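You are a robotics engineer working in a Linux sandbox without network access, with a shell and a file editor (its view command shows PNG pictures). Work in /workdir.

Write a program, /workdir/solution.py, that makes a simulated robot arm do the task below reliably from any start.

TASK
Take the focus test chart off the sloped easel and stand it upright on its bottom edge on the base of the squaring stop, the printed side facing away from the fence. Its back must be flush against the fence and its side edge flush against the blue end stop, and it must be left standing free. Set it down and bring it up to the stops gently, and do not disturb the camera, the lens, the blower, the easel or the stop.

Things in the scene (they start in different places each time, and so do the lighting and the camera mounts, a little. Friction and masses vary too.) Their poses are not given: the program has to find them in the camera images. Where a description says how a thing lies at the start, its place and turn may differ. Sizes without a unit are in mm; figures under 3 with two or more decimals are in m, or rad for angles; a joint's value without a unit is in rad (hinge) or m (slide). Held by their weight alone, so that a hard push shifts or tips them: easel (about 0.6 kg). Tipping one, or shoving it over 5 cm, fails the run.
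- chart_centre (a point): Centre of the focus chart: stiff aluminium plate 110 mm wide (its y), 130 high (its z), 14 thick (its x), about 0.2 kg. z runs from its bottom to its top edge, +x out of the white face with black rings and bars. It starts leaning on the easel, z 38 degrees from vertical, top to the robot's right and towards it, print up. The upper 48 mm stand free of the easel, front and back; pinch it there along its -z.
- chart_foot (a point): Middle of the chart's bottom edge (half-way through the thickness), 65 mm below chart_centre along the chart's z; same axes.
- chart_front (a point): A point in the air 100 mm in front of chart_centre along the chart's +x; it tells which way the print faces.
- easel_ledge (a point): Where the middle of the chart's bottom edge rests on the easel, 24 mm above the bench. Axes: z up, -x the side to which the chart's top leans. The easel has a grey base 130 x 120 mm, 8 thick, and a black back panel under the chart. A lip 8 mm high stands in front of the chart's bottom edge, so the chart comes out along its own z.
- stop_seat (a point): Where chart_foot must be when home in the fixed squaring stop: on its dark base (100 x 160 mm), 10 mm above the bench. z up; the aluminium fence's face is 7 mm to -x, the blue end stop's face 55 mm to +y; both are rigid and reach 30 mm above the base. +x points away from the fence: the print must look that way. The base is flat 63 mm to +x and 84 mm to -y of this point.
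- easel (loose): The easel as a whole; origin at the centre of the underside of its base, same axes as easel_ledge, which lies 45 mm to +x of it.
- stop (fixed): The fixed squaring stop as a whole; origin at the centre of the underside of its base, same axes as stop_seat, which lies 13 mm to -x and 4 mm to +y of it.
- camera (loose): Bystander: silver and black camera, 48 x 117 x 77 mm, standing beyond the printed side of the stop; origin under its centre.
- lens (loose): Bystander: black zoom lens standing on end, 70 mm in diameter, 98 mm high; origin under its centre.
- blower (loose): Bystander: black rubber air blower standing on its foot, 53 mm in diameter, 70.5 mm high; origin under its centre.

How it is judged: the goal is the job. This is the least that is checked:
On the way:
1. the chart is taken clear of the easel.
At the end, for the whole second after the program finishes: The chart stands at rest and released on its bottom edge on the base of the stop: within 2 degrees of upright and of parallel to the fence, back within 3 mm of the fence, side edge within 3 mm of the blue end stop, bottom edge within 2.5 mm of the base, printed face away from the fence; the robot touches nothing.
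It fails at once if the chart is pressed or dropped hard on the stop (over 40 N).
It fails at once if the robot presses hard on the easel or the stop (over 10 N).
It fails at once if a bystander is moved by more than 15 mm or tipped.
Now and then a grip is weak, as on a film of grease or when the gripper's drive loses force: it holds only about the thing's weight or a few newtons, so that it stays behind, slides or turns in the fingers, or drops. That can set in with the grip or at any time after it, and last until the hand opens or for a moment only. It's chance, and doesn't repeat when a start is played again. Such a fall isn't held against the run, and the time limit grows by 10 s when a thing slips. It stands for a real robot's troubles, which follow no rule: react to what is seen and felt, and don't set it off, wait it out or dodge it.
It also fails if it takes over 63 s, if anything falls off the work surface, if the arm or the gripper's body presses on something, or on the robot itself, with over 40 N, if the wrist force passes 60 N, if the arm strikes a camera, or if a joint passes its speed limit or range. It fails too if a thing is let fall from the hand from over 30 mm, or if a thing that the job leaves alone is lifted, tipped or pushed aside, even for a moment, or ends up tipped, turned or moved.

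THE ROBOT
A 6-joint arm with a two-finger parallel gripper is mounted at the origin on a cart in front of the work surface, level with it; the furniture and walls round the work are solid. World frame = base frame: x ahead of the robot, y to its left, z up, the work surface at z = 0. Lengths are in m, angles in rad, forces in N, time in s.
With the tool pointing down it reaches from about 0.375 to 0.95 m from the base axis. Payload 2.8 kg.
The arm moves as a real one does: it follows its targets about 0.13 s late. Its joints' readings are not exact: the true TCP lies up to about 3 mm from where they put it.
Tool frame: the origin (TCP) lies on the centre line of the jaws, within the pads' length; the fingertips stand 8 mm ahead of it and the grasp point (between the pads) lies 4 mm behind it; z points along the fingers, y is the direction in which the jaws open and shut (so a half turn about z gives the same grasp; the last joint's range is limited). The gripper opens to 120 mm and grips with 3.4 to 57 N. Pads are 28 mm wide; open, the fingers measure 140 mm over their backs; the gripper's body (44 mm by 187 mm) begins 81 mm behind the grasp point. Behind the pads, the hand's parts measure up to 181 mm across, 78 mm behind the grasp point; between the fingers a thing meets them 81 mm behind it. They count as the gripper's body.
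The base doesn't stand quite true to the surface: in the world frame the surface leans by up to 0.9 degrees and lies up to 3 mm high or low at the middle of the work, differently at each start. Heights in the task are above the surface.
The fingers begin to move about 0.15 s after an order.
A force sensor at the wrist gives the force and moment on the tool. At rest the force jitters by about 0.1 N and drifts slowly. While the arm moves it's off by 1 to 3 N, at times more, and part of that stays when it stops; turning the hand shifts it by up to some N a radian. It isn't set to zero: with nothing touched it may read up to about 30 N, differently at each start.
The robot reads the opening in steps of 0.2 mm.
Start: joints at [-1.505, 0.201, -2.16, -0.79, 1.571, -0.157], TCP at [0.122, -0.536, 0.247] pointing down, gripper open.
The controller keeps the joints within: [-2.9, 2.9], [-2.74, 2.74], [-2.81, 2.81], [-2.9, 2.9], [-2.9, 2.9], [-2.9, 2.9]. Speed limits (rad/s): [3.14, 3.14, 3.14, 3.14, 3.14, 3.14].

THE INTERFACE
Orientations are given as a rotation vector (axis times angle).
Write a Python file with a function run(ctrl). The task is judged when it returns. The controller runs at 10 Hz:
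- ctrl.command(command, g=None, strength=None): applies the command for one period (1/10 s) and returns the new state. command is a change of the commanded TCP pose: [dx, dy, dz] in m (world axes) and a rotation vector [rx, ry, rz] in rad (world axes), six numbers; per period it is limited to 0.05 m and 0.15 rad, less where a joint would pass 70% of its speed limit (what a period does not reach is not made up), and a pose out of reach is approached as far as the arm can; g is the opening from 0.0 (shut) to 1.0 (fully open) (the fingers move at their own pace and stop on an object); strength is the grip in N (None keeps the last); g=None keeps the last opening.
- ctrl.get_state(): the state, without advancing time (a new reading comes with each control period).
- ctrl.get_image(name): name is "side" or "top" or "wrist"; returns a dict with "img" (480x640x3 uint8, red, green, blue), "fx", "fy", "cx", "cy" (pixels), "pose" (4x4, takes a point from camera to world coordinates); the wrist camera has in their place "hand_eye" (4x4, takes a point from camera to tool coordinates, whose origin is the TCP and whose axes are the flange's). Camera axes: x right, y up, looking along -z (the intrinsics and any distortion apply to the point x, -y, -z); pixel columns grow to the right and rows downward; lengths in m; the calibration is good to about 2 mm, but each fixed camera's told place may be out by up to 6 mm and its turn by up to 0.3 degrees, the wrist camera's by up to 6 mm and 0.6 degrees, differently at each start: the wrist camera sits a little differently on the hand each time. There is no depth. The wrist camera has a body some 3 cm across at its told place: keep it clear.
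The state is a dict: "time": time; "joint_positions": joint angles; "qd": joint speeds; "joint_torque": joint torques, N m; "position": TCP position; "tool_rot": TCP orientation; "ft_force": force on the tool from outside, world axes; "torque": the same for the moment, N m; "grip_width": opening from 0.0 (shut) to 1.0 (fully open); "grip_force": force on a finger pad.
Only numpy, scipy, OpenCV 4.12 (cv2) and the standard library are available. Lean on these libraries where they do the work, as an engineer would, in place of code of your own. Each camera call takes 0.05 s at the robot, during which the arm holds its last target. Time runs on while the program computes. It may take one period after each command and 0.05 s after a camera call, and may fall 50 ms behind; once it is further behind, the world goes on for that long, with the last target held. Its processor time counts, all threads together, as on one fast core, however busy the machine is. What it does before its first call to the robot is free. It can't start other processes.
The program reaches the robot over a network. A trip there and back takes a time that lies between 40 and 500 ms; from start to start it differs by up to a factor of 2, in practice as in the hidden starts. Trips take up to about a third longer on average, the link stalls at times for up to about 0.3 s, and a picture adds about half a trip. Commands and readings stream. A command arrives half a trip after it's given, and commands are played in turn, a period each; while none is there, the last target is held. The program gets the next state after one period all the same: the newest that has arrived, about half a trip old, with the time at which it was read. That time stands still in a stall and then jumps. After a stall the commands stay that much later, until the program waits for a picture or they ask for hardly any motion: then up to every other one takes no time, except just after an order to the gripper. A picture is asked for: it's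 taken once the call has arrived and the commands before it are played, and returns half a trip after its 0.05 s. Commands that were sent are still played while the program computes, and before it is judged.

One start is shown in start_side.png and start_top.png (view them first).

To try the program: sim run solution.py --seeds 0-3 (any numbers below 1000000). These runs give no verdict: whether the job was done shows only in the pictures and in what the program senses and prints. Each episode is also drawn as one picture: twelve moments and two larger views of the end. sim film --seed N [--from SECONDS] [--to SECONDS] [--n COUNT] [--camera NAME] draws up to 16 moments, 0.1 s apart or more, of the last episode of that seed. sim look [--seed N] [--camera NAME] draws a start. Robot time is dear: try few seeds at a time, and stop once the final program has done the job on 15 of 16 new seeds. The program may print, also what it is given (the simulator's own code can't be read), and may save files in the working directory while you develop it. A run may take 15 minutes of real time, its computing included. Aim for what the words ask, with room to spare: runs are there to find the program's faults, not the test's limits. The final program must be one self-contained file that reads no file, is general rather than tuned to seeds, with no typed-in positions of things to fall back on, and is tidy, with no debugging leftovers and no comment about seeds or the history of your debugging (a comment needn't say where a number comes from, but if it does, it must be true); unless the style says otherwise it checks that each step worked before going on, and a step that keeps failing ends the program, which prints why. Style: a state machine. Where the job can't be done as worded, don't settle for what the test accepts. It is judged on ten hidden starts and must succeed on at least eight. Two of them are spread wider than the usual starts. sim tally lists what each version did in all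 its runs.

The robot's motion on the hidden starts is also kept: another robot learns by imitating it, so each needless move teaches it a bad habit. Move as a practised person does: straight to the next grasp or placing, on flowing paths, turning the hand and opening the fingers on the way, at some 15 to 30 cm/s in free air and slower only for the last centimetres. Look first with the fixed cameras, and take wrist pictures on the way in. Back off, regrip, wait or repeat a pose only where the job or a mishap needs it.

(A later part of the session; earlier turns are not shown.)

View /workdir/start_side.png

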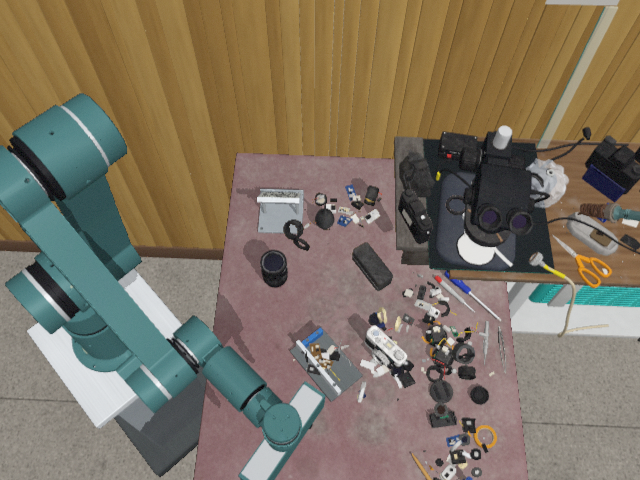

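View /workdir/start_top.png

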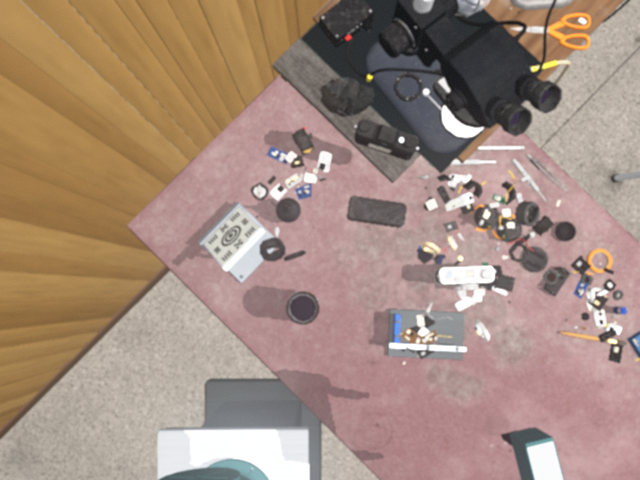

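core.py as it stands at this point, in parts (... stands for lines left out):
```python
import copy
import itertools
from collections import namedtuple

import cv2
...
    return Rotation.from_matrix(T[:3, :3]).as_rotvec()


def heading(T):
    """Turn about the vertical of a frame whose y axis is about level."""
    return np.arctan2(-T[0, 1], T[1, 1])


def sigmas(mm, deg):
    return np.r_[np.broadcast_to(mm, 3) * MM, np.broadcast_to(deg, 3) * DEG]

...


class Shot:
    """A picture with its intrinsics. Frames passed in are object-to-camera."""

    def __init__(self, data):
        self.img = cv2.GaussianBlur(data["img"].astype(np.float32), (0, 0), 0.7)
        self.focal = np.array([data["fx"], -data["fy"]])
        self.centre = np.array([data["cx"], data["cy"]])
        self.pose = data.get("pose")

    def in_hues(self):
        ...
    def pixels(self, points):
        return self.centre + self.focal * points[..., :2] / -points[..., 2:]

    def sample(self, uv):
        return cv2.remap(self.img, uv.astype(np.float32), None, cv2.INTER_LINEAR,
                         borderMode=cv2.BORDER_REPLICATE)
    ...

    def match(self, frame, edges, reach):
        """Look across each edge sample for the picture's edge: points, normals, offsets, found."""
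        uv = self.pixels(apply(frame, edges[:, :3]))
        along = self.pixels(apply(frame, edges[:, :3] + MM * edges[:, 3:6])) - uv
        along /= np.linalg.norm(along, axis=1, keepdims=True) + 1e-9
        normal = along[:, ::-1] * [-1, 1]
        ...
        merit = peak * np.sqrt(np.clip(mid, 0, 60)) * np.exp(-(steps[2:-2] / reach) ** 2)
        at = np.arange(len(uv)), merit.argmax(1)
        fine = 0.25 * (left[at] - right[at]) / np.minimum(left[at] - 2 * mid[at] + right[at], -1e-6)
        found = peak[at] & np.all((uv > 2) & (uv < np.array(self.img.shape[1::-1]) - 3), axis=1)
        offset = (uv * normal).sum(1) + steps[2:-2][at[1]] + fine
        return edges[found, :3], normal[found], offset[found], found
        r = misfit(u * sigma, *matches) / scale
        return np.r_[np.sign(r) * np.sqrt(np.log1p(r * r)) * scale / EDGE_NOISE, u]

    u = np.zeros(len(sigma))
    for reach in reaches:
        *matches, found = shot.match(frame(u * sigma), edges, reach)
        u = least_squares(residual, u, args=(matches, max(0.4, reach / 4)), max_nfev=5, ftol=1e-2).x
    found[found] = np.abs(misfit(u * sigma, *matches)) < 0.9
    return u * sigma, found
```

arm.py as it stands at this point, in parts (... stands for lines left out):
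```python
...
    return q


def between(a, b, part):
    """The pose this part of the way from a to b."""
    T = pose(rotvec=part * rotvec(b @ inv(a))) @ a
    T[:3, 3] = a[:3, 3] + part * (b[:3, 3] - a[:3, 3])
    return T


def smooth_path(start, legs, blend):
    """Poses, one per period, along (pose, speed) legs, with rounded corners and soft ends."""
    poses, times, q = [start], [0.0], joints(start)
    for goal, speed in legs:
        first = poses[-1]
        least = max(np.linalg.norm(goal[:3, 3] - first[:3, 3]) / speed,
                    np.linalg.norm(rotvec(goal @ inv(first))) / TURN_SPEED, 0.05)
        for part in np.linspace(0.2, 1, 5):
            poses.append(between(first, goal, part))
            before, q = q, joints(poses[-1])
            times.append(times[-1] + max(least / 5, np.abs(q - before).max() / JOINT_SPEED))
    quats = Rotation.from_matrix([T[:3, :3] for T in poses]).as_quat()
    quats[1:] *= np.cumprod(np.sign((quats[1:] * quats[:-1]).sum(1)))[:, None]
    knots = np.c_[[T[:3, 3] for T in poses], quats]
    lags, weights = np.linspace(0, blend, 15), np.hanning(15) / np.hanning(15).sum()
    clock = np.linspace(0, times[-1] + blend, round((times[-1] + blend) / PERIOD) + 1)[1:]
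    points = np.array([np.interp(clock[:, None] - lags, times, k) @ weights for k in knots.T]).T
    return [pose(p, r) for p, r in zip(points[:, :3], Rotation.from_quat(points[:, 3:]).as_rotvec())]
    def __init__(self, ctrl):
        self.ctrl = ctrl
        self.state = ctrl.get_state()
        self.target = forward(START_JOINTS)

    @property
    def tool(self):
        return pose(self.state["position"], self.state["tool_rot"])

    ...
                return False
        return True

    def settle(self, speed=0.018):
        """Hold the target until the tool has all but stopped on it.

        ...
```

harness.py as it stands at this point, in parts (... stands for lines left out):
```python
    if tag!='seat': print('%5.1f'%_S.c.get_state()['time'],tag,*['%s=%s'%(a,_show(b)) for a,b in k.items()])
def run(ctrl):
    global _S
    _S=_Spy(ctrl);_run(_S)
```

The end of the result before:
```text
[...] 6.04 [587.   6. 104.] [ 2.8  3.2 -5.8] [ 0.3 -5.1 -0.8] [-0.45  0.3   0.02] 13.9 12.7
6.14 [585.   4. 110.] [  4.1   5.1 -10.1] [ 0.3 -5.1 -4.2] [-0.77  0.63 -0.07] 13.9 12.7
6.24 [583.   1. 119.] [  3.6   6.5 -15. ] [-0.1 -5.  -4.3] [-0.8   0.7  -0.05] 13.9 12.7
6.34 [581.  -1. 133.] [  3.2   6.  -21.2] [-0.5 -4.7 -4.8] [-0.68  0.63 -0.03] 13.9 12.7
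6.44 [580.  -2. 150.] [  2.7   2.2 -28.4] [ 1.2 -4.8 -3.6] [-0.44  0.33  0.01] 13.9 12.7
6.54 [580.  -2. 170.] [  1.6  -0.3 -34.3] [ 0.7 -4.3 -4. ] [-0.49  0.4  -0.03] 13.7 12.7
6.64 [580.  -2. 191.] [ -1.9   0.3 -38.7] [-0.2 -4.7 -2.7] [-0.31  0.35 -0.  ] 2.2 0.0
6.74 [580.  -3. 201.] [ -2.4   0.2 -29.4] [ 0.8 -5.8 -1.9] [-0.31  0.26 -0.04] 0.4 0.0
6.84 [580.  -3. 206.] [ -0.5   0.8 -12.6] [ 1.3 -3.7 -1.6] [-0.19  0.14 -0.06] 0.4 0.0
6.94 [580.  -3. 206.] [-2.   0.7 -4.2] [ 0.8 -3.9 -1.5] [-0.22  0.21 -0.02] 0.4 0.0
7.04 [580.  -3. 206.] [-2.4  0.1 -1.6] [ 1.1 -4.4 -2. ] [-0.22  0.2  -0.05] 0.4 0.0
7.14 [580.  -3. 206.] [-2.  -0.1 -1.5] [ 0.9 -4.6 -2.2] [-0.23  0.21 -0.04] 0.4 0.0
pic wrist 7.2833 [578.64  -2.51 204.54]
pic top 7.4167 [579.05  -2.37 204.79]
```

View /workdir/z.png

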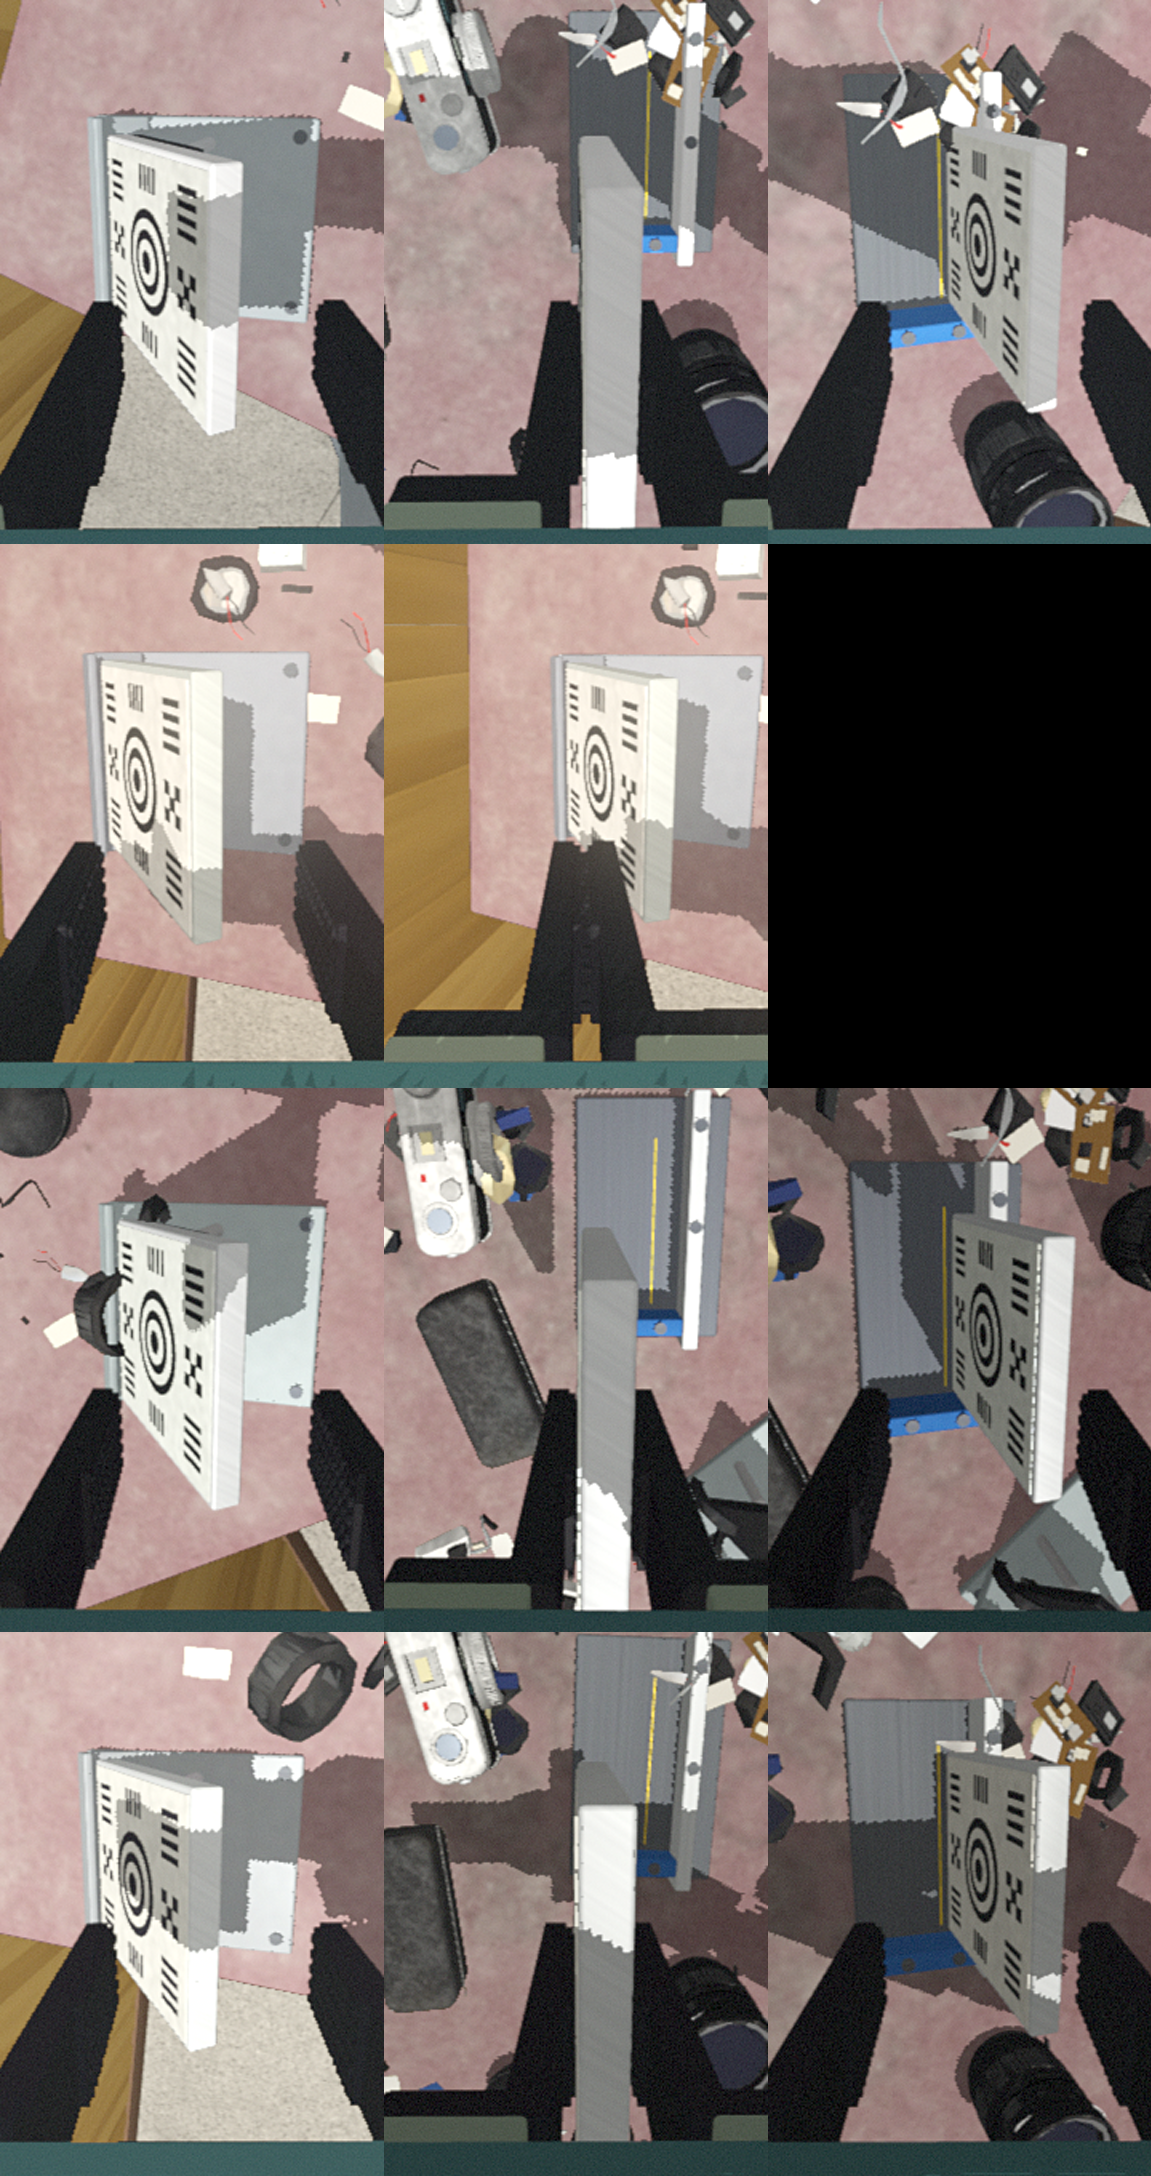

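```bash
cd /workdir; python3 - <<'E'
def edit(f):
    global s; s=open(f).read()
def rep(a,b,new):
    global s
    i=s.index(a);j=s.index(b,i) if b else len(s);s=s[:i]+new+s[j:]
def sub(a,b):
    global s
    assert a in s,a
    s=s.replace(a,b)
edit('core.py')
sub('''    def __init__(self, data):
''','''    def __init__(self, data, camera=None):
''')
sub('self.pose = data.get("pose")','self.pose = data.get("pose", camera)')
sub('''"""A picture with its intrinsics. Frames passed in are object-to-camera."""''','''"""A picture with its intrinsics and the camera's pose in the world. Frames passed in are object-to-camera."""''')
rep("def heading(","def sigmas","")
open('core.py','w').write(s)

edit('models.py')
sub("def search_near(shot, camera, guess,","def search_near(shot, guess,")
sub("shot.best(inv(camera) @ frames","shot.best(inv(shot.pose) @ frames")
sub("search_near(top, top.pose, ","search_near(top, ");sub(", inv(view), ",", ")
rep("def find_chart(","def find_stop",'''def polish(shot, guess, template, sigma):
    """Best match in a shrinking cloud of poses round a guess, and its score."""
    cloud = np.random.default_rng(0).normal(size=(160, 6)) * sigma
    for scale in 0.75 ** np.arange(8):
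        cloud = np.roll(cloud, 1, axis=0) * -1
        steps = np.tile(np.eye(4), (len(cloud) + 1, 1, 1))
        steps[1:, :3, 3] = scale * cloud[:, :3]
        steps[1:, :3, :3] = Rotation.from_rotvec(scale * cloud[:, 3:]).as_matrix()
        k, score = shot.best(inv(shot.pose) @ guess @ steps, *template)
        guess = guess @ steps[k]
    return guess, score


def find_print(shot, lean, height):
    """The chart, print up, at a given lean and centre height (mm).

    Every dark dot on white is tried as the bullseye.
    """
    grey = shot.img.min(2)
    dot = shot.focal[0] * 2 * PRINT_RINGS[-1] * MM / shot.pose[2, 3]  # pixels
    dots = cv2.morphologyEx(grey, cv2.MORPH_BLACKHAT, np.ones((int(dot / 2) * 2 + 3,) * 2))
    white = cv2.blur(grey, (int(4.5 * dot),) * 2)
    dots = cv2.GaussianBlur(dots, (0, 0), dot / 5) * (white / 255) ** 2
    face = turn(y=-lean) @ shift(x=-PRINT_X)
    places = shot.on_level(peaks(dots, 90), height * MM - face[2, 3])
    frames = placements(places, np.arange(0, 360, 8) * DEG, face)
    k, _ = shot.best(inv(shot.pose) @ frames, *(a[::3] for a in PRINT_FAR))
    return search_near(shot, frames[k], PRINT_FAR, 3, 1, 6, 1.5)


''')
sub('''    """The stop in the top picture''','''    """The stop in a fixed camera's picture''')
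i=s.index("def find_stop");j=s.index("def calibrate_wrist")
import re
s=s[:i]+re.sub(r'\btop\b','shot',s[i:j])+s[j:]
rep("def measure_chart(","def measure_stop",'''def hand_occluders(hand_eye, opening):
    return [(inv(hand_eye), solid) for solid in hand_boxes(opening)]


def fit_chart(shot, hand, guess, sigma, reaches):
    """The chart's pose from its edges, and the share that agree (of the print's, if that is in view)."""
    frame = inv(shot.pose) @ guess
    marks = PRINT_EDGES[in_view(PRINT_EDGES[:, :3], frame, hand + [(frame, PLATE)])]
    x, agree = fit_edges(shot, np.vstack([marks, chart_edges(frame, hand)]),
                         lambda x: nudge(frame, x), sigma, reaches)
    return nudge(guess, x), share(agree[:len(marks) or None])


def measure_print(shot, hand, guess):
    """The chart's pose from a wrist picture of its print, and the share of edges that agree."""
    seen = in_view(PRINT_NEAR[0], inv(shot.pose) @ guess, hand)
    if seen.mean() < 0.2:
        return guess, 0.0
    template = PRINT_NEAR[0][seen], PRINT_NEAR[1][seen]
    rough, _ = search_near(shot, guess, template, 20, 2, 0, 1)
    rough, _ = search_near(shot, rough, template, 2, 1, 4, 1)
    return fit_chart(shot, hand, rough, sigmas(5, (1.5, 1.0, 1.5)), (4, 3, 2, 1.5))


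def find_fallen(shot, hand, near, easel):
    """A fallen chart, either face up, in a wrist picture, and the share of edges that agree."""
    loose = sigmas(10, 10)
    found = []
    for lean in np.array([90, 65, 40]) * DEG:
        rough, _ = find_print(shot, lean, 12 + 65 * np.cos(lean))
        rough, _ = polish(shot, rough, PRINT_FAR, sigmas((8, 3, 3), (3, 9, 9)))
        found.append(fit_chart(shot, hand, rough, loose, (4, 3, 2, 1.5)))
        if found[-1][1] > 0.7:
            return found[-1]
    tinted = shot.in_hues()
    places = near * (1, 1, 0) + grid(span(220, 14), span(220, 14), [10]) * MM
    places = places[in_view(places, inv(shot.pose), hand) & shot.shows(apply(inv(shot.pose), places))]
    rough = easel  # its base is a grey plate of much the same size
    for _ in range(3):
        places = places[np.linalg.norm(places[:, :2] - rough[:2, 3], axis=1) > 50 * MM]
        frames = placements(places, np.arange(0, 180, 12) * DEG, turn(y=np.pi / 2))
        k, _ = tinted.best(inv(shot.pose) @ frames, *BACK_TEMPLATE)
        rough, _ = polish(tinted, frames[k], BACK_TEMPLATE, sigmas((2, 6, 6), (5, 3, 3)))
        chart, _ = fit_chart(shot, hand, rough, loose, (12, 8, 5))
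        found.append(fit_chart(shot, hand, chart, loose, (4, 2)))
        if found[-1][1] > 0.75:
            break
    return max(found, key=lambda item: item[1])


''')
rep("def measure_stop(","    rough, tinted",'''def measure_stop(shot, hand, guess, chart):
    """The stop's pose from a wrist picture past the held chart, and the share of edges that agree."""
    view = inv(shot.pose)
    hiding = hand + [(view @ chart, Box(CHART.lo - MM, CHART.hi + MM))]
''')
sub("def measure_hold(shot, hand_eye, guess","def measure_hold(shot, hand_eye, guess")
sub("[(view, solid) for solid in hand_boxes(14)]","hand_occluders(hand_eye, 14)")
sub("def finger_edges(",'''def back_template():
    """Points on the chart's bare back and on the bench round it, and their rough hues."""
    def ring(y, z):
        return ([(-7, side * y, v) for side in (-1, 1) for v in np.linspace(-55, 55, 8)]
                + [(-7, v, side * z) for side in (-1, 1) for v in np.linspace(-45, 45, 7)])

    plate = ring(51, 61) + [(-7, y, z) for y, z in grid(span(36, 18), span(44, 22))]
    bench = ring(62, 72) + ring(70, 80)
    colours = [(205, 207, 200)] * len(plate) + [BENCH_COLOUR] * len(bench)
    return np.array(plate + bench) * MM, hues(colours)


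def finger_edges(''')
sub("    grey, bench = (125, 128, 130), (185, 135, 135)\n","    grey, bench = (125, 128, 130), BENCH_COLOUR\n")
sub("STOP = BASE, FENCE, END_STOP\n","STOP = BASE, FENCE, END_STOP\nBENCH_COLOUR = 185, 135, 135\n")
sub("PRINT_EDGES, STOP_TEMPLATE = print_edges(), stop_template()","PRINT_EDGES, STOP_TEMPLATE, BACK_TEMPLATE = print_edges(), stop_template(), back_template()")
sub("    cloud = np.random.default_rng(0).normal(size=(160, 6)) * sigma\n","    rng = np.random.default_rng(0)\n")
sub("        cloud = np.roll(cloud, 1, axis=0) * -1\n","        cloud = rng.normal(size=(160, 6)) * sigma\n")
open('models.py','w').write(s)

edit('core.py')
sub('''    def sample(self''','''    def shows(self, points):
        uv = self.pixels(points)
        return np.all((uv > 2) & (uv < np.array(self.img.shape[1::-1]) - 3), axis=1)

    def sample(self''')
sub("found = peak[at] & np.all((uv > 2) & (uv < np.array(self.img.shape[1::-1]) - 3), axis=1)","found = peak[at] & self.shows(points)")
sub('''        uv = self.pixels(apply(frame, edges[:, :3]))
''','''        points = apply(frame, edges[:, :3])
        uv = self.pixels(points)
''')
sub('''    u = np.zeros(len(sigma))
''','''    u = np.zeros(len(sigma))
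    if len(edges) == 0:
        return u, np.zeros(0, bool)
''')
open('core.py','w').write(s)

edit('arm.py')
rep("def between(","def smooth_path",'''def between(a, b, part):
    """The pose this part of the way from a to b, on a straight line.

    A wide turn follows the joints, so that the last one goes the way its range allows.
    """
    qa, qb = joints(a), joints(b)
    if abs(qb[5] - qa[5]) > 2:
        T = forward(qa + part * (qb - qa))
    else:
        T = pose(rotvec=part * rotvec(b @ inv(a))) @ a
    T[:3, 3] = a[:3, 3] + part * (b[:3, 3] - a[:3, 3])
    return T


def reachable(tool):
    """Whether the joints reach the pose, with the wrist clear of the bench and of the arm's own base."""
    q = joints(tool)
    x, y, z = wrist_frame(q)[:3, 3]
    return (np.all(np.abs(q) < JOINT_RANGE - 0.04) and np.hypot(x, y) > 0.16 and z > 0.15
            and np.linalg.norm(forward(q)[:3, 3] - tool[:3, 3]) < MM)


''')
rep("        first = poses[-1]","    quats =",'''        first = poses[-1]
        for part in np.linspace(0.2, 1, 5):
            last, here = poses[-1], between(first, goal, part)
            before, q = q, joints(here)
            poses.append(here)
            times.append(times[-1] + max(np.linalg.norm(here[:3, 3] - last[:3, 3]) / speed,
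                                         np.linalg.norm(rotvec(here @ inv(last))) / TURN_SPEED,
                                         np.abs(q - before).max() / JOINT_SPEED, 0.01))
''')
sub("        self.target = forward(START_JOINTS)\n","        self.target = forward(START_JOINTS)\n        self.strength = None  # N; goes out with the next command\n        self.sent_strength = None\n")
rep("    def step(","    def settle",'''    def step(self, target=None, opening=None):
        target = self.target if target is None else target
        change = np.r_[target[:3, 3] - self.target[:3, 3], rotvec(target @ inv(self.target))]
        g = None if opening is None else min(1.0, float(opening) / JAW_SPAN)
        strength = None if self.strength == self.sent_strength else self.strength
        self.state = self.ctrl.command(change, g, strength)
        self.target, self.sent_strength = target, self.strength

    def move(self, legs, opening=None, blend=0.5, unless=lambda: False):
        """Follow the legs, the fingers moving on the way. False if `unless` cut the move short."""
        poses, start = smooth_path(self.target, legs, blend), self.opening
        for k, target in enumerate(poses, 1):
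            pace = target[:3, 3] - self.target[:3, 3]
            width = None if opening is None else np.interp(k, (0, 0.7 * len(poses)), (start, opening))
            self.step(target, width)
            if unless():
                for part in (0.5, 0.2):
                    self.step(pose(part * pace) @ self.target)
                return False
        return True

    def close(self, strength):
        """Shut the fingers until they grip or meet."""
        self.strength = strength
        for _ in range(20):
            self.step(opening=max(0, self.opening - 8) if self.sent_strength != strength else 0)
            if self.opening < 3 or self.state["grip_force"] > 0.8 * strength:
                return

    def open(self, opening):
        """Open the fingers, and wait until they have let go."""
        free = min(self.opening + 6, opening - 2)
        for _ in range(20):
            self.step(opening=opening)
            if self.opening > free:
                return

''')
sub('''        self.strength = strength
        for _ in range(20):
            self.step(opening=max(0, self.opening - 8) if self.sent_strength != strength else 0)
''','''        self.strength = strength
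        for _ in range(20):
            self.step(opening=0)
''')
open('arm.py','w').write(s)
E
cat > job.py <<'E'
from arm import *

# ----------------------------------------------------------------------- job

# The tool in the chart's frame when pinching the top edge, the camera on the chart's -y side.
PINCH = shift(z=33) @ turn(x=np.pi) @ turn(z=np.pi / 2)
FREE, NEAR, SLOW, CREEP = 0.27, 0.14, 0.05, 0.02  # m/s
CARRY_GRIP, FIRM_GRIP = 20.0, 50.0  # N
SEATING_GRIP = 11.0  # N: yields long before the stop is pressed hard
CARRY_HEIGHT = 122  # mm, the chart's foot over the seat: clears the lens
OVER_STOP = 56, 40, CARRY_HEIGHT  # mm: the camera sees fence and end stop past the chart
SHORT_OF_HOME = np.array([3.0, -3.0, 4.5])  # mm: where feeling for the stops begins
FOOT_LEVER = 0.28  # m, from the force sensor to where the stops touch the chart
BASE_TOUCH, BUMP = 2.2, 8.0  # N
MAX_VISITS = 5


class GiveUp(Exception):
    pass


def lean_of(chart):
    """How far the chart leans back from upright (negative: onto its print)."""
    return np.arctan2(chart[2, 0], chart[2, 2])


def at_height(tool, z):
    return pose((0, 0, z - tool[2, 3])) @ tool


def in_plane(held):
    """The nearest hold that flat pads allow: the chart may only slide and turn in its own plane."""
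    offset = PINCH @ held
    return inv(PINCH) @ pose(offset[:3, 3] * (0, 1, 1), rotvec(offset) * (1, 0, 0))


def viewpoint(chart, ahead, tilt):
    """A tool pose just off the chart's top edge from which the wrist camera sees the print."""
    return chart @ shift(x=ahead, z=105) @ turn(y=tilt * DEG) @ shift(z=-33) @ PINCH


def pinch_legs(chart):
    """Onto the chart's top edge, the hand turning in line with it on the way."""
    above = chart @ shift(z=80) @ turn(y=9 * DEG) @ shift(z=-33) @ PINCH
    return [(above, NEAR), (chart @ shift(z=14) @ PINCH, NEAR), (chart @ PINCH, SLOW)]


def carry_legs(chart, held, goal):
    """Out along the chart's own z, up while tipping it towards upright, and across to the goal."""
    def drawn(out, tipped):
        foot = chart @ shift(x=out / 25, z=out - 65)
        return foot @ turn(y=tipped * lean_of(chart)) @ shift(z=65) @ inv(held)

    out, high = drawn(40, 0.16), drawn(40, 0.6)
    high[:3, 3] = out[0, 3], out[1, 3], max(out[2, 3], goal[2, 3] - 5 * MM)
    return [(drawn(14, 0), SLOW), (out, NEAR), (high, FREE), (goal, FREE)]


def side_grips(chart):
    """Tool poses in the frame of a lying chart that take it by its side edges, the handiest first.

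    The hand slants towards the top edge, so it is still above the chart when that stands upright.
    """
    face = np.sign(chart[2, 0])
    raised = 90 - abs(lean_of(chart)) / DEG
    for slant in sorted((15, 22, 30, 38, 46, 55), key=lambda a: abs(a - raised - 28)):
        tips = 8 * np.cos(slant * DEG) + 14 * np.sin(slant * DEG)
        grip = shift(x=face * (tips - 4.5), z=38) @ turn(y=-face * (90 + slant) * DEG)
        yield from (grip, grip @ turn(z=np.pi))


class Job:
    """The state machine: each state does one step, checks it and returns the next state.

    survey > approach > pinch > grip > carry > aim > lower > square > set_down > release > verify
    is the usual way; the other states deal with slips.
    """

    def __init__(self, ctrl):
        self.arm = Arm(ctrl)
        self.hand_eye = self.stop = self.easel = None
        self.chart = None  # where the chart was last known to be
        self.held = None  # the chart's pose in tool axes
        self.pressed = None  # the tool's target when the chart touches both stops
        self.trusted = True  # nothing has slipped and every stop was felt since the last grip
        self.side_grip = None
        self.visits = Counter()

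    def run(self):
        state = self.survey
        while state is not None:
            self.visits[state.__name__] += 1
            if self.visits[state.__name__] > MAX_VISITS:
                raise GiveUp(f"the step '{state.__name__}' keeps failing")
            state = state()

    # Senses and frames

    def report(self, text):
        print(f"{self.arm.state['time']:5.1f} s  {text}")

    def wrist_shot(self):
        """A wrist picture taken at rest, and the parts of the hand that hide things in it."""
        arm = self.arm
        arm.settle()
        data = arm.picture("wrist")
        return Shot(data, arm.tool @ self.hand_eye), hand_occluders(self.hand_eye, arm.opening)

    def lost(self):
        """Whether the fingers are empty. Keeps track of the chart, and grips harder if the grip fades."""
        arm = self.arm
        if arm.opening < 9:
            return True
        if arm.state["grip_force"] > 1:
            self.chart = arm.tool @ self.held
        if arm.strength == CARRY_GRIP and self.grip_is_weak():
            arm.strength, self.trusted = FIRM_GRIP, False
        return False

    def grip_is_weak(self):
        return self.arm.state["grip_force"] < 0.75 * CARRY_GRIP

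    def bump_guard(self, limit):
        """A test for whether the force on the tool has changed by over the limit from now."""
        start = self.arm.state["ft_force"]
        return lambda: np.linalg.norm(self.arm.state["ft_force"] - start) > limit

    def load(self):
        """Push of the fence, the end stop and the base on the chart (N, with the sensor's offsets).

        The sideways pushes are read from the moments, which are much less noisy than the forces.
        """
        force, moment = (self.arm.state[key] @ self.stop[:3, :3] for key in ("ft_force", "torque"))
        return np.array([-moment[1] / FOOT_LEVER, -moment[0] / FOOT_LEVER, force[2]])

    def foot_at(self, x, y, z):
        """The tool pose that holds the chart square with its foot this far (mm) from the seat."""
        return self.stop @ shift(x, y, z + 65) @ inv(self.held)

    def from_seat(self, chart):
        """The pose of the chart's foot relative to the seat."""
        return inv(self.stop) @ chart @ shift(z=-65)

    def foot(self):
        """Where the held chart's foot is, in mm from the seat."""
        return self.from_seat(self.arm.tool @ self.held)[:3, 3] / MM

    def over_base(self):
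        """Whether the chart is upright over the stop's base, facing away from the fence."""
        foot = self.from_seat(self.chart)
        x, y, _ = foot[:3, 3] / MM
        return -4 < x < 56 and -60 < y < 6 and np.linalg.norm(rotvec(foot)) < 25 * DEG

    def short_of_home(self):
        return SHORT_OF_HOME * (1 if self.trusted else 2)

    def feel_down(self, travel):
        """Lower the chart by up to `travel` mm until the base bears it. False if it is not felt."""
        arm, loads = self.arm, []
        for _ in range(int(travel / 0.6)):
            loads.append(self.load()[2])
            if self.lost():
                break
            if loads[-1] - np.median(loads[:3]) > BASE_TOUCH:
                DBG('down',foot=self.foot())
                arm.step(at_height(arm.target, arm.tool[2, 3] + 0.2 * MM))
                return True
            arm.step(shift(z=-0.6) @ arm.target)
        return False

    # The usual way

    def survey(self):
        """Find the chart and the stop with the fixed cameras, and calibrate the wrist camera."""
        top, wrist = Shot(self.arm.picture("top")), self.arm.picture("wrist")
        self.hand_eye, hand_fit = calibrate_wrist(Shot(wrist), wrist["hand_eye"], self.arm.opening)
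        self.chart, chart_fit = find_print(top, EASEL_LEAN, LEDGE_HEIGHT + 65 * np.cos(EASEL_LEAN))
        self.stop, stop_fit = find_stop(top)
        DBG('survey',chart=self.chart,stop=self.stop,fits=np.array([hand_fit,chart_fit,stop_fit]),he=self.hand_eye)
        if stop_fit < 0.65:
            in_side_view = find_stop(Shot(self.arm.picture("side")))
            self.stop, stop_fit = max((self.stop, stop_fit), in_side_view, key=lambda item: item[1])
        if min(hand_fit, chart_fit, stop_fit) < 0.45:
            self.report(f"poor match: hand {hand_fit:.2f}, chart {chart_fit:.2f}, stop {stop_fit:.2f}")
            return self.survey
        self.easel = self.chart @ shift(z=-65) @ turn(y=EASEL_LEAN) @ shift(x=-45, z=-LEDGE_HEIGHT)
        return self.approach

    def approach(self):
        """Fly to just short of the chart and measure it from its print."""
        self.arm.move([(viewpoint(self.chart, 22, 24), FREE)], opening=60)
        chart, fit = measure_print(*self.wrist_shot(), self.chart)
        DBG('approach',chart=chart,fit=fit)
        if fit < 0.5:
            self.report("the chart is not where it was expected")
            return self.search
        if self.visits["approach"] == 1:
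            # The top camera misplaces the stop by about as much as the chart.
            self.stop[:2, 3] += chart[:2, 3] - self.chart[:2, 3]
        self.chart = chart
        return self.pinch

    def pinch(self):
        """Slide the open fingers over the chart's top edge."""
        self.arm.move(pinch_legs(self.chart), opening=38, blend=0.4)
        return self.grip

    def grip(self):
        """Close the fingers once they are centred on the plate, so as not to push it about."""
        arm = self.arm
        for _ in range(10):
            arm.step(opening=23)
            if abs((inv(self.chart) @ arm.tool)[0, 3]) < 0.8 * MM and arm.lag < 3 * MM:
                break
        DBG('pinch',err=inv(self.chart@PINCH)@arm.tool)
        arm.step(opening=16)
        arm.close(CARRY_GRIP)
        DBG('pinched',o=arm.opening,f=arm.state['grip_force'],F=arm.state['ft_force'])
        if abs(arm.opening - 14) > 4:
            self.report("the fingers did not close on the chart")
            arm.open(60)
            arm.move([(self.chart @ shift(z=55) @ PINCH, NEAR)])
            return self.approach
        self.held, self.trusted = in_plane(inv(arm.tool) @ self.chart), True
        if self.grip_is_weak():
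            return self.regrip
        return self.shift_over if self.over_base() else self.carry

    def carry(self):
        """Take the chart off its rest and over the stop, turning it upright on the way."""
        arm, rest = self.arm, self.chart

        def drawn_out():
            return np.linalg.norm(self.chart[:3, 3] - rest[:3, 3])

        def trouble():
            return self.lost() or (not self.trusted and drawn_out() < 12 * MM)

        if arm.move(carry_legs(rest, self.held, self.foot_at(*OVER_STOP)), unless=trouble):
            return self.aim
        if not self.lost():
            self.chart = rest
            return self.regrip
        if np.linalg.norm(self.chart[:2, 3] - rest[:2, 3]) < 50 * MM:
            self.report("the chart has stayed behind")
            self.chart = rest
            return self.approach
        return self.dropped

    def aim(self):
        """Measure the stop, and the chart in the fingers, in one wrist picture."""
        arm = self.arm
        shot, hand = self.wrist_shot()
        if self.lost():
            return self.dropped
        held, moved, hold_fit = check_hold(shot, self.hand_eye, self.held)
        DBG('hold',change=inv(self.held)@held,moved=moved,fit=hold_fit)
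        if moved:
            self.report("the chart has moved in the fingers")
            self.held, self.trusted, arm.strength = in_plane(held), False, FIRM_GRIP
        stop, stop_fit = measure_stop(shot, hand, self.stop, arm.tool @ self.held)
        DBG('aim',guess=self.stop,stop=stop,fit=stop_fit)
        if min(stop_fit, hold_fit) < 0.42:
            self.report("the stop or the held chart can't be made out: looking from another place")
            arm.move([(self.stop @ shift(12, -10) @ inv(self.stop) @ arm.target, NEAR)])
            return self.aim
        self.stop = stop
        return self.lower

    def lower(self):
        """Bring the chart down inside the corner, a little short of fence, end stop and base."""
        arm, short, bumped = self.arm, self.short_of_home(), self.bump_guard(BUMP)
        legs = [(self.foot_at(28, 2, CARRY_HEIGHT - 14), FREE), (self.foot_at(*short + (9, -7, 50)), FREE),
                (self.foot_at(*short + (2, -2, 14)), NEAR), (self.foot_at(*short), SLOW)]
        if arm.move(legs, blend=0.4, unless=lambda: self.lost() or bumped()):
            return self.square
        if self.lost():
            return self.dropped
        self.report("the chart touched something on the way down")
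        over = self.foot_at(*OVER_STOP)
        arm.move([(at_height(arm.target, over[2, 3] - 10 * MM), NEAR), (over, NEAR)])
        return self.aim

    def square(self):
        """Feel for the fence and the end stop, the chart's foot just clear of the base."""
        arm, short, inward = self.arm, self.short_of_home(), np.array([-1, 1])
        depth, height, limit = short[:2] * inward, short[2], short[0] + 2
        floor, felt, grounded, loads = height - 1.5, np.zeros(2, bool), False, []
        arm.strength = SEATING_GRIP
        while not self.lost():
            loads.append(self.load())
            fence, end, base = loads[-1] - np.mean(loads[:3], axis=0)
            foot = self.foot()
            if base > BASE_TOUCH and not grounded:
                floor, grounded, self.trusted = foot[2] + 2.5, True, False
            # Rubbing along one stop, or on the base, must not pass for touching the other.
            rub = 0.7 + 0.5 * max(base - 1, 0)
            touching = np.array([fence > rub + 0.4 * max(end, 0), end > rub + 0.5 * max(fence, 0)])
            depth = np.where(touching & ~felt, foot[:2] * inward + (0.3, 0.1), depth)
            felt |= touching
            DBG('seat',depth=depth,h=height,foot=foot,load=(fence,end,base),felt=felt)
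            going = ~felt & (depth < limit)
            depth, height = depth + 0.6 * going, max(height - 0.5, floor)
            arm.step(self.foot_at(*depth * inward, height))
            if not going.any():
                self.trusted &= felt.all()
                DBG('squared',foot=foot,felt=felt,grounded=grounded)
                return self.set_down
        return self.dropped

    def set_down(self):
        """Lower the chart along the stops until the base bears it."""
        if self.feel_down(self.foot()[2] + 12):
            return self.release
        if self.lost():
            return self.dropped
        self.report("the base was not felt, though the chart must be on it: the grip is sliding")
        self.trusted = False
        return self.release

    def release(self):
        """Let go and draw the fingers off the top edge."""
        arm = self.arm
        self.chart = self.stop @ shift(*self.foot()[:2].clip(-3, 3), 65)
        arm.open(60)
        arm.move([(shift(z=48) @ arm.target, NEAR), (viewpoint(self.chart, 40, 16), NEAR)], blend=0.4)
        return self.verify

    def verify(self):
        """Check in a wrist picture that the chart stands in the corner."""
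        chart, fit = measure_print(*self.wrist_shot(), self.chart)
        foot = self.from_seat(chart)
        DBG('verify',off=foot,fit=fit,trusted=self.trusted)
        if fit < 0.4:
            self.report("the chart is not standing at the stop")
            return self.search
        self.chart = chart
        (x, y, z), askew = foot[:3, 3] / MM, np.abs(rotvec(foot)) / DEG
        slack = 2.2 if self.trusted else 1.6
        if max(x, -y) > slack or z > 7 or askew[2] > 0.7 * slack or askew.max() > 2.5:
            self.report(f"{x:.1f} mm off the fence, {-y:.1f} mm off the end stop, "
                        f"{askew.max():.1f} degrees askew: squaring it again")
            return self.pinch
        self.report("the chart stands in the corner of the stop")
        return None

    # After a slip

    def regrip(self):
        """The grip gave way at once: ease the chart back onto its rest and grip afresh."""
        arm = self.arm
        self.report("the grip is weak: gripping again")
        arm.strength = 6.0
        arm.move([(self.chart @ inv(self.held), SLOW)], blend=0.3)
        arm.settle()
        arm.open(24)
        return self.grip

    def shift_over(self):
        """Lift a chart that already stands on the base just clear of it, and bring it near the corner."""
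        x, y, z = self.foot()
        short = self.short_of_home() + (0, 0, max(z, 0))
        legs = [(self.foot_at(x + 1, y - 1, short[2] + 1), SLOW), (self.foot_at(*short), SLOW)]
        return self.square if self.arm.move(legs, blend=0.3, unless=self.lost) else self.dropped

    def dropped(self):
        """The fingers are empty. A chart that fell straight onto the base may still be standing."""
        arm = self.arm
        self.report("the chart has slipped out of the fingers")
        if not self.over_base():
            return self.search
        self.chart = self.stop @ shift(*self.from_seat(self.chart)[:2, 3] / MM, 65)
        self.trusted = False
        view = viewpoint(self.chart, 40, 16)
        arm.move([(at_height(arm.target, max(arm.target[2, 3], view[2, 3])), NEAR), (view, NEAR)], opening=60)
        return self.verify

    def search(self):
        """Look down from above where the chart was last known to be, and pick a way to take it."""
        arm, last = self.arm, self.chart
        glance = ((0, 0), (-70, 0), (0, -90), (0, 90), (70, 0))[self.visits["search"] - 1]
        spot = last[:3, 3] * (1, 1, 0)
        spot *= max(1, 0.43 / np.linalg.norm(spot))
        lookout = pose(spot + (0, 0, 0.24), rotvec(self.stop)) @ shift(*glance) @ shift(y=45) @ PINCH
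        rise = at_height(arm.target, max(arm.target[2, 3], 0.2))
        arm.move([(rise, NEAR), (lookout, FREE)], opening=JAW_SPAN)
        chart, fit = find_fallen(*self.wrist_shot(), spot, self.easel)
        DBG('search',chart=chart,fit=fit,last=last)
        if fit < 0.55:
            self.report("the chart can't be found")
            return self.search
        # The print is the same either way up, but a toppling chart keeps its width's direction.
        steep = abs(chart[2, 2]) > 0.6
        if (chart[2, 2] if steep else chart[:3, 1] @ last[:3, 1]) < 0:
            chart = chart @ turn(x=np.pi)
        self.chart = chart
        return self.approach if steep and chart[2, 0] > -0.1 else self.reach_lying

    def standing_place(self):
        """Where a picked-up chart is stood on the base, turned so that the hand is beyond the stop."""
        return self.stop @ shift(26, -16, 65) @ turn(z=0 if self.side_grip[0, 2] < 0 else np.pi)

    def reach_lying(self):
        """Choose a grip on the lying chart's side edges, go above it and measure the chart closely."""
        arm = self.arm
        for self.side_grip in side_grips(self.chart):
            take, stand = self.chart @ self.side_grip, self.standing_place() @ self.side_grip
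            above = take @ shift(z=-85)
            poses = take, above, at_height(take, 0.24), stand, at_height(stand, 0.24)
            if all(reachable(T) and (T @ self.hand_eye)[2, 3] > 0.11 for T in poses):
                break
        else:
            raise GiveUp("the chart lies where the arm can't take it and stand it up")
        arm.move([(at_height(above, 0.22), FREE), (above, NEAR)], opening=JAW_SPAN)
        chart, fit = fit_chart(*self.wrist_shot(), self.chart, sigmas(5, 3), (6, 4, 2, 1.5))
        DBG('lying',chart=chart,fit=fit,grip=self.side_grip)
        if fit < 0.45:
            return self.search
        self.chart = chart
        return self.take_lying

    def take_lying(self):
        """Lower the open fingers either side of the chart and grip it."""
        arm, take = self.arm, self.chart @ self.side_grip
        bumped = self.bump_guard(5.0)
        legs = [(take @ shift(z=-25), 2 * SLOW), (take, CREEP)]
        if not arm.move(legs, blend=0.4, unless=bumped):
            arm.step(arm.tool @ shift(z=-1))
        arm.settle()
        if np.linalg.norm(arm.tool[:3, 3] - take[:3, 3]) < 6 * MM:
            arm.close(FIRM_GRIP)
            if abs(arm.opening - 110) < 3:
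                self.held = inv(arm.tool) @ self.chart
                self.held[1, 3] = 0.0
                return self.stand_up
            arm.open(JAW_SPAN)
        self.report("the fingers could not take the lying chart")
        return self.search

    def stand_up(self):
        """Stand the chart on the free part of the base, from where it can be pinched as usual."""
        arm, place = self.arm, self.standing_place()
        stand = place @ inv(self.held)
        legs = [(shift(z=25) @ arm.target, SLOW), (at_height(arm.target, 0.24), FREE),
                (at_height(stand, 0.24), FREE), (shift(z=25) @ stand, NEAR), (shift(z=8) @ stand, SLOW)]
        if not arm.move(legs, unless=self.lost):
            return self.search
        arm.strength = CARRY_GRIP - 2
        arm.settle()
        if not self.feel_down(20):
            self.report("the base was not felt under the chart")
            if self.lost():
                return self.search
        self.chart = place
        arm.open(JAW_SPAN)
        back = arm.target @ shift(z=-45)
        arm.move([(back, 2 * SLOW), (at_height(back, 0.21), FREE)])
        return self.approach


def run(ctrl):
    try:
        Job(ctrl).run()
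    except GiveUp as reason:
        print(f"Stopped: {reason}.")
E
cat >> models.py <<'E'


def check_hold(shot, hand_eye, expected):
    """The pinched chart's pose in tool axes, whether it has slipped, and how well it was made out."""
    _, shares = measure_hold(shot, hand_eye, expected, sigmas((0.3, 1, 1), (0.4, 0.15, 0.15)), (4, 2))
    best = expected, False, shares.mean()
    to_beat = shares.mean() + 0.17  # a faint edge alone is no sign of a slip
    for slide, angle in itertools.product((3, 18), (0, 6, -6, 13, -13, 21, -21, 30, -30)):
        if to_beat > 0.92:
            break
        guess = expected @ shift(z=48) @ turn(x=angle * DEG) @ shift(z=-48 - slide)
        held, shares = measure_hold(shot, hand_eye, guess, sigmas((0.3, 1.5, 8), (3, 0.15, 0.15)), (9, 4, 2))
        if shares.mean() > to_beat:
            best, to_beat = (held, True, shares.mean()), shares.mean()
    return best
E
sed -i 's/from collections import namedtuple/from collections import Counter, namedtuple/' core.py
sed -i '/self.pressed = None/d' job.py
python3 - <<'E'
s=open('/workdir/harness.py').read()
s=s.replace("_S=_Spy(ctrl);_run(_S)","_S=_Spy(ctrl);_run(_S);_S.get_image('top')")
open('/workdir/harness.py','w').write(s)
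E
cat > t7.py <<'E'
from lg import *
for f in sorted(glob.glob('d/s_*.pkl')):
    d=pickle.load(open(f,'rb'));t=time.process_time();c,sc=find_print(Shot(d['top']),EASEL_LEAN,75.2);print(show(c)[[0,1,3]],round(sc,2),round(time.process_time()-t,2),end='; ')
E
OMP_NUM_THREADS=1 python3 t7.py; python3 build.py job.py; sim run dev.py --seeds 4-11
```

```text
[550.61  62.81  67.  ] 0.87 0.2; [598.47  27.57  48.  ] 0.86 0.12; [ 499.36  -92.83 -169.5 ] 0.42 0.12; [497.52  20.15  51.  ] 0.88 0.12; [556.79  -1.21  61.  ] 0.85 0.11; [625.03   8.66  21.  ] 0.86 0.12; [488.37 -35.26  59.5 ] 0.87 0.13; [629.33  36.15  43.  ] 0.86 0.14; [610.63  20.05  67.  ] 0.85 0.14; [640.96  -2.89  77.  ] 0.85 0.13; [651.24 -48.11  45.  ] 0.87 0.13; [591.43 -28.31  27.  ] 0.7 0.14; seed 4: ran (15.01 s, 0.28 s of it while the program computed)
  peaks (forces smoothed over 0.04 s; joint_speed as a share of its limit): {'wrist_N': 15.51, 'joint_speed': 0.44}
  printed:
    LOG /workdir/d/r_21076784043.pkl
      0.5 survey chart=[556.78  -1.22  75.22  61.   -38.     0.  ] stop=[ 391.21 -288.85   10.    -11.      0.      0.  ] fits=[0.96 0.85 0.93] he=[  72.09   -5.28 -159.42   90.33    0.1   164.61]
      3.7 approach chart=[561.23  -0.07  75.87  60.1  -37.74   0.54] fit=0.92
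      5.3 pinch err=[-0.02  0.35 -0.71  0.02  0.07 -0.02]
      5.9 pinched o=13.91 f=20. F=[-5.45 -0.24 -1.47]
      9.2 hold change=[-0.  0.  0.  0.  0.  0.] moved=0 fit=0.95
      9.2 aim guess=[ 395.65 -287.71   10.    -11.      0.      0.  ] stop=[ 399.28 -286.38   13.47  -11.41    0.55   -0.41] fit=0.91
     11.3 squared foot=[ 0.   -1.13  3.25] felt=[1 1] grounded=0
     11.7 down foot=[ 0.11 -1.13  3.1 ]
     13.6 verify off=[-0.27  0.35 -1.61 -0.25 -0.07  0.08] fit=0.91 trusted=1
     13.6 s  the chart stands in the corner of the stop
seed 5: ran (15.38 s, 0.21 s of it while the program computed)
  peaks (forces smoothed over 0.04 s; joint_speed as a share of its limit): {'wrist_N': 6.09, 'joint_speed': 0.46}
  printed:
    LOG /workdir/d/r_21076781014.pkl
      0.4 survey chart=[625.03   8.66  75.22  21.   -38.     0.  ] stop=[ 337.47 -362.14   10.    -24.      0.      0.  ] fits=[0.95 0.86 0.87] he=[  69.34   -6.98 -157.07   89.72   -0.09  164.47]
      3.9 approach chart=[626.55  13.31  75.37  20.48 -38.36   0.95] fit=0.92
      5.3 pinch err=[ 0.82 -0.18 -0.88  0.    0.14  0.  ]
      5.7 pinched o=13.91 f=20. F=[ 0.42 -6.27 -0.57]
      9.0 hold change=[-0. -0.  0.  0.  0. -0.] moved=0 fit=0.83
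      9.0 aim guess=[ 338.99 -357.49   10.    -24.      0.      0.  ] stop=[ 341.41 -359.66    7.03  -23.67    0.11    0.03] fit=0.76
     11.2 squared foot=[-0.44 -0.69  3.21] felt=[1 1] grounded=0
     12.0 down foot=[-0.64  0.46 -0.71]
     13.9 verify off=[-0.57  0.19 -2.32 -0.35  0.24  0.5 ] fit=0.83 trusted=1
     13.9 s  the chart stands in the corner of the stop
seed 6: ran (17.06 s, 0.44 s of it while the program computed)
  peaks (forces smoothed over 0.04 s; joint_speed as a share of its limit): {'wrist_N': 6.22, 'joint_speed': 0.41}
  printed:
    LOG /workdir/d/r_21076911840.pkl
      0.5 survey chart=[488.37 -35.26  75.22  59.5  -38.    -0.  ] stop=[ 330.46 -376.42   10.    -24.      0.      0.  ] fits=[0.91 0.87 0.88] he=[  73.57   -7.54 -150.24   90.13    0.21  164.55]
      3.5 approach chart=[488.22 -30.45  75.97  58.74 -37.8    1.18] fit=0.9
      4.8 pinch err=[ 2.32  0.37 -1.66 -0.11  0.23 -0.07]
      5.2 pinched o=13.91 f=20. F=[-2.42  6.75  0.86]
      5.6 s  the grip is weak: gripping again
      6.4 pinch err=[-0.92  0.31  0.06  0.07 -0.09 -0.05]
      6.8 pinched o=13.91 f=20. F=[-2.03  7.85  0.39]
     10.4 hold change=[ 0.  0.  0. -0.  0.  0.] moved=0 fit=0.7
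     10.4 aim guess=[ 330.31 -371.62   10.    -24.      0.      0.  ] stop=[ 332.21 -369.59   13.16  -25.11    0.55   -0.32] fit=0.9
     12.7 squared foot=[-0.31 -0.34  3.2 ] felt=[1 1] grounded=0
     13.6 down foot=[-0.35  0.45 -1.12]
     15.6 verify off=[-0.45  0.41 -1.45 -0.26  0.22  0.24] fit=0.87 trusted=1
     15.6 s  the chart stands in the corner of the stop
seed 7: ran (15.97 s, 0.26 s of it while the program computed)
  peaks (forces smoothed over 0.04 s; joint_speed as a share of its limit): {'wrist_N': 10.86, 'joint_speed': 0.43}
  printed:
    LOG /workdir/d/r_21076824496.pkl
      0.4 survey chart=[629.33  36.15  75.22  43.   -38.     0.  ] stop=[ 394.29 -232.9    10.    -25.      0.      0.  ] fits=[0.95 0.86 0.94] he=[  73.11   -3.08 -153.39   90.33   -0.12  164.74]
      3.9 approach chart=[627.76  39.01  78.56  42.18 -38.83   0.66] fit=0.94
      5.2 pinch err=[ 0.8   0.15 -1.07  0.02  0.11 -0.01]
      5.6 pinched o=13.91 f=20. F=[ 0.39 -5.36  1.63]
      8.8 hold change=[-0.  0.  0.  0.  0.  0.] moved=0 fit=0.97
      8.8 aim guess=[ 392.72 -230.04   10.    -25.      0.      0.  ] stop=[ 394.96 -229.97   10.15  -24.84   -0.35   -0.13] fit=0.94
     11.0 squared foot=[-0.48 -0.69  3.32] felt=[1 1] grounded=0
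     12.1 down foot=[-0.51 -0.47 -1.01]
     14.5 verify off=[-0.46  0.61 -2.55 -0.23  0.34  0.96] fit=0.89 trusted=1
     14.5 s  the chart stands in the corner of the stop
seed 8: ran (15.9 s, 0.21 s of it while the program computed)
  peaks (forces smoothed over 0.04 s; joint_speed as a share of its limit): {'wrist_N': 5.72, 'joint_speed': 0.45}
  printed:
    LOG /workdir/d/r_21099357872.pkl
      0.4 survey chart=[610.63  20.04  75.22  67.   -38.    -0.  ] stop=[ 338.77 -412.22   10.    -26.      0.      0.  ] fits=[0.96 0.85 0.87] he=[  74.89   -3.03 -153.2    89.72   -0.29  164.52]
      3.9 approach chart=[611.01  25.28  71.89  66.67 -37.85   0.71] fit=0.91
      5.3 pinch err=[ 0.67  0.51 -1.19  0.01  0.13 -0.02]
      5.7 pinched o=13.91 f=20. F=[0.78 0.03 4.06]
      9.2 hold change=[ 0.  0.  0. -0.  0.  0.] moved=0 fit=1.
      9.2 aim guess=[ 339.15 -406.99   10.    -26.      0.      0.  ] stop=[ 342.87 -407.97   10.17  -25.8     0.2    -0.43] fit=0.88
     11.6 squared foot=[-0.25 -0.27  3.13] felt=[1 1] grounded=0
     12.4 down foot=[-0.61  1.04 -0.59]
     14.4 verify off=[-0.38 -0.05 -1.66 -0.22 -0.06  0.21] fit=0.82 trusted=1
     14.4 s  the chart stands in the corner of the stop
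seed 9: ran (16.71 s, 0.26 s of it while the program computed)
  peaks (forces smoothed over 0.04 s; joint_speed as a share of its limit): {'wrist_N': 5.73, 'joint_speed': 0.43}
  printed:
    LOG /workdir/d/r_21100331393.pkl
      0.5 survey chart=[640.96  -2.89  75.22  77.   -38.     0.  ] stop=[ 379.85 -293.9    10.    -32.      0.      0.  ] fits=[0.91 0.86 0.93] he=[  74.39   -7.52 -152.34   90.02   -0.11  164.08]
      3.9 approach chart=[632.15  -1.05  69.66  75.25 -37.55   1.07] fit=0.92
      5.4 pinch err=[ 0.37  0.61 -1.11  0.02  0.1  -0.02]
      5.8 pinched o=13.91 f=19.99 F=[-2.98 -0.96 -3.32]
      9.6 hold change=[ 0.  0.  0. -0.  0.  0.] moved=0 fit=0.92
      9.6 aim guess=[ 371.04 -292.06   10.    -32.      0.      0.  ] stop=[ 376.69 -293.15   11.12  -32.47    0.22   -0.35] fit=0.9
     12.1 squared foot=[-0.81  0.33  3.16] felt=[1 1] grounded=0
     13.2 down foot=[-0.74  1.27 -2.29]
     15.2 verify off=[-0.61  0.68 -2.13 -0.16  0.05 -0.29] fit=0.9 trusted=1
     15.2 s  the chart stands in the corner of the stop
seed 10: ran (15.26 s, 0.27 s of it while the program computed)
  peaks (forces smoothed over 0.04 s; joint_speed as a share of its limit): {'wrist_N': 5.14, 'joint_speed': 0.41}
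  printed:
    LOG /workdir/d/r_21101169948.pkl
      0.5 survey chart=[651.29 -48.07  75.22  45.   -38.     0.  ] stop=[ 341.66 -343.04   10.    -23.      0.      0.  ] fits=[0.99 0.87 0.84] he=[  77.11   -1.96 -157.32   90.15    0.24  164.43]
      3.8 approach chart=[651.56 -46.48  73.83  43.44 -37.96   1.29] fit=0.92
      5.1 pinch err=[ 0.82  0.53 -1.34  0.04  0.11 -0.02]
      5.5 pinched o=13.91 f=19.99 F=[2.38 8.47 4.92]
      8.7 hold change=[-0.  0.  0.  0.  0.  0.] moved=0 fit=0.97
      8.7 aim guess=[ 341.92 -341.45   10.    -23.      0.      0.  ] stop=[ 345.09 -342.26   10.58  -23.01    0.36    0.06] fit=0.8
     11.0 squared foot=[-0.14 -0.3   3.35] felt=[1 1] grounded=0
     11.7 down foot=[-0.23  1.08  0.14]
     13.8 verify off=[-0.11  0.22 -0.26 -0.22  0.42  0.09] fit=0.83 trusted=1
     13.8 s  the chart stands in the corner of the stop
seed 11: ran (15.5 s, 0.39 s of it while the program computed)
  peaks (forces smoothed over 0.04 s; joint_speed as a share of its limit): {'wrist_N': 8.35, 'joint_speed': 0.46}
  printed:
    LOG /workdir/d/r_21103376565.pkl
      0.5 survey chart=[591.42 -28.31  75.22  27.   -38.     0.  ] stop=[ 373.38 -408.81   10.    -27.      0.      0.  ] fits=[0.96 0.7  0.82] he=[  78.14   -6.26 -156.48   89.94   -0.4   164.52]
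      3.7 approach chart=[601.66 -22.2   69.18  25.95 -37.98   0.06] fit=0.88
      5.1 pinch err=[ 1.14  0.04 -1.05  0.04  0.13  0.02]
      5.5 pinched o=13.91 f=19.98 F=[-4.99  1.62 -1.13]
      8.9 hold change=[ 0.  0.  0.  0.  0. -0.] moved=0 fit=0.75
      8.9 aim guess=[ 383.61 -402.7    10.    -27.      0.      0.  ] stop=[ 384.29 -404.2     7.11  -27.74    0.23   -0.09] fit=0.79
     11.3 squared foot=[0.03 0.58 2.96] felt=[1 1] grounded=0
     12.0 down foot=[0.15 1.02 0.81]
     14.0 verify off=[ 0.19  0.41 -1.94 -0.09 -0.94 -0.13] fit=0.87 trusted=1
     14.0 s  the chart stands in the corner of the stop
seed 4 drawn, picture: /workdir/pics/film_31_4.png
seed 5 drawn, picture: /workdir/pics/film_31_5.png
seed 6 drawn, picture: /workdir/pics/film_31_6.png
seed 7 drawn, picture: /workdir/pics/film_31_7.png
seed 8 drawn, picture: /workdir/pics/film_31_8.png
seed 9 drawn, picture: /workdir/pics/film_31_9.png
seed 10 drawn, picture: /workdir/pics/film_31_10.png
seed 11 drawn, picture: /workdir/pics/film_31_11.png
8 run
```

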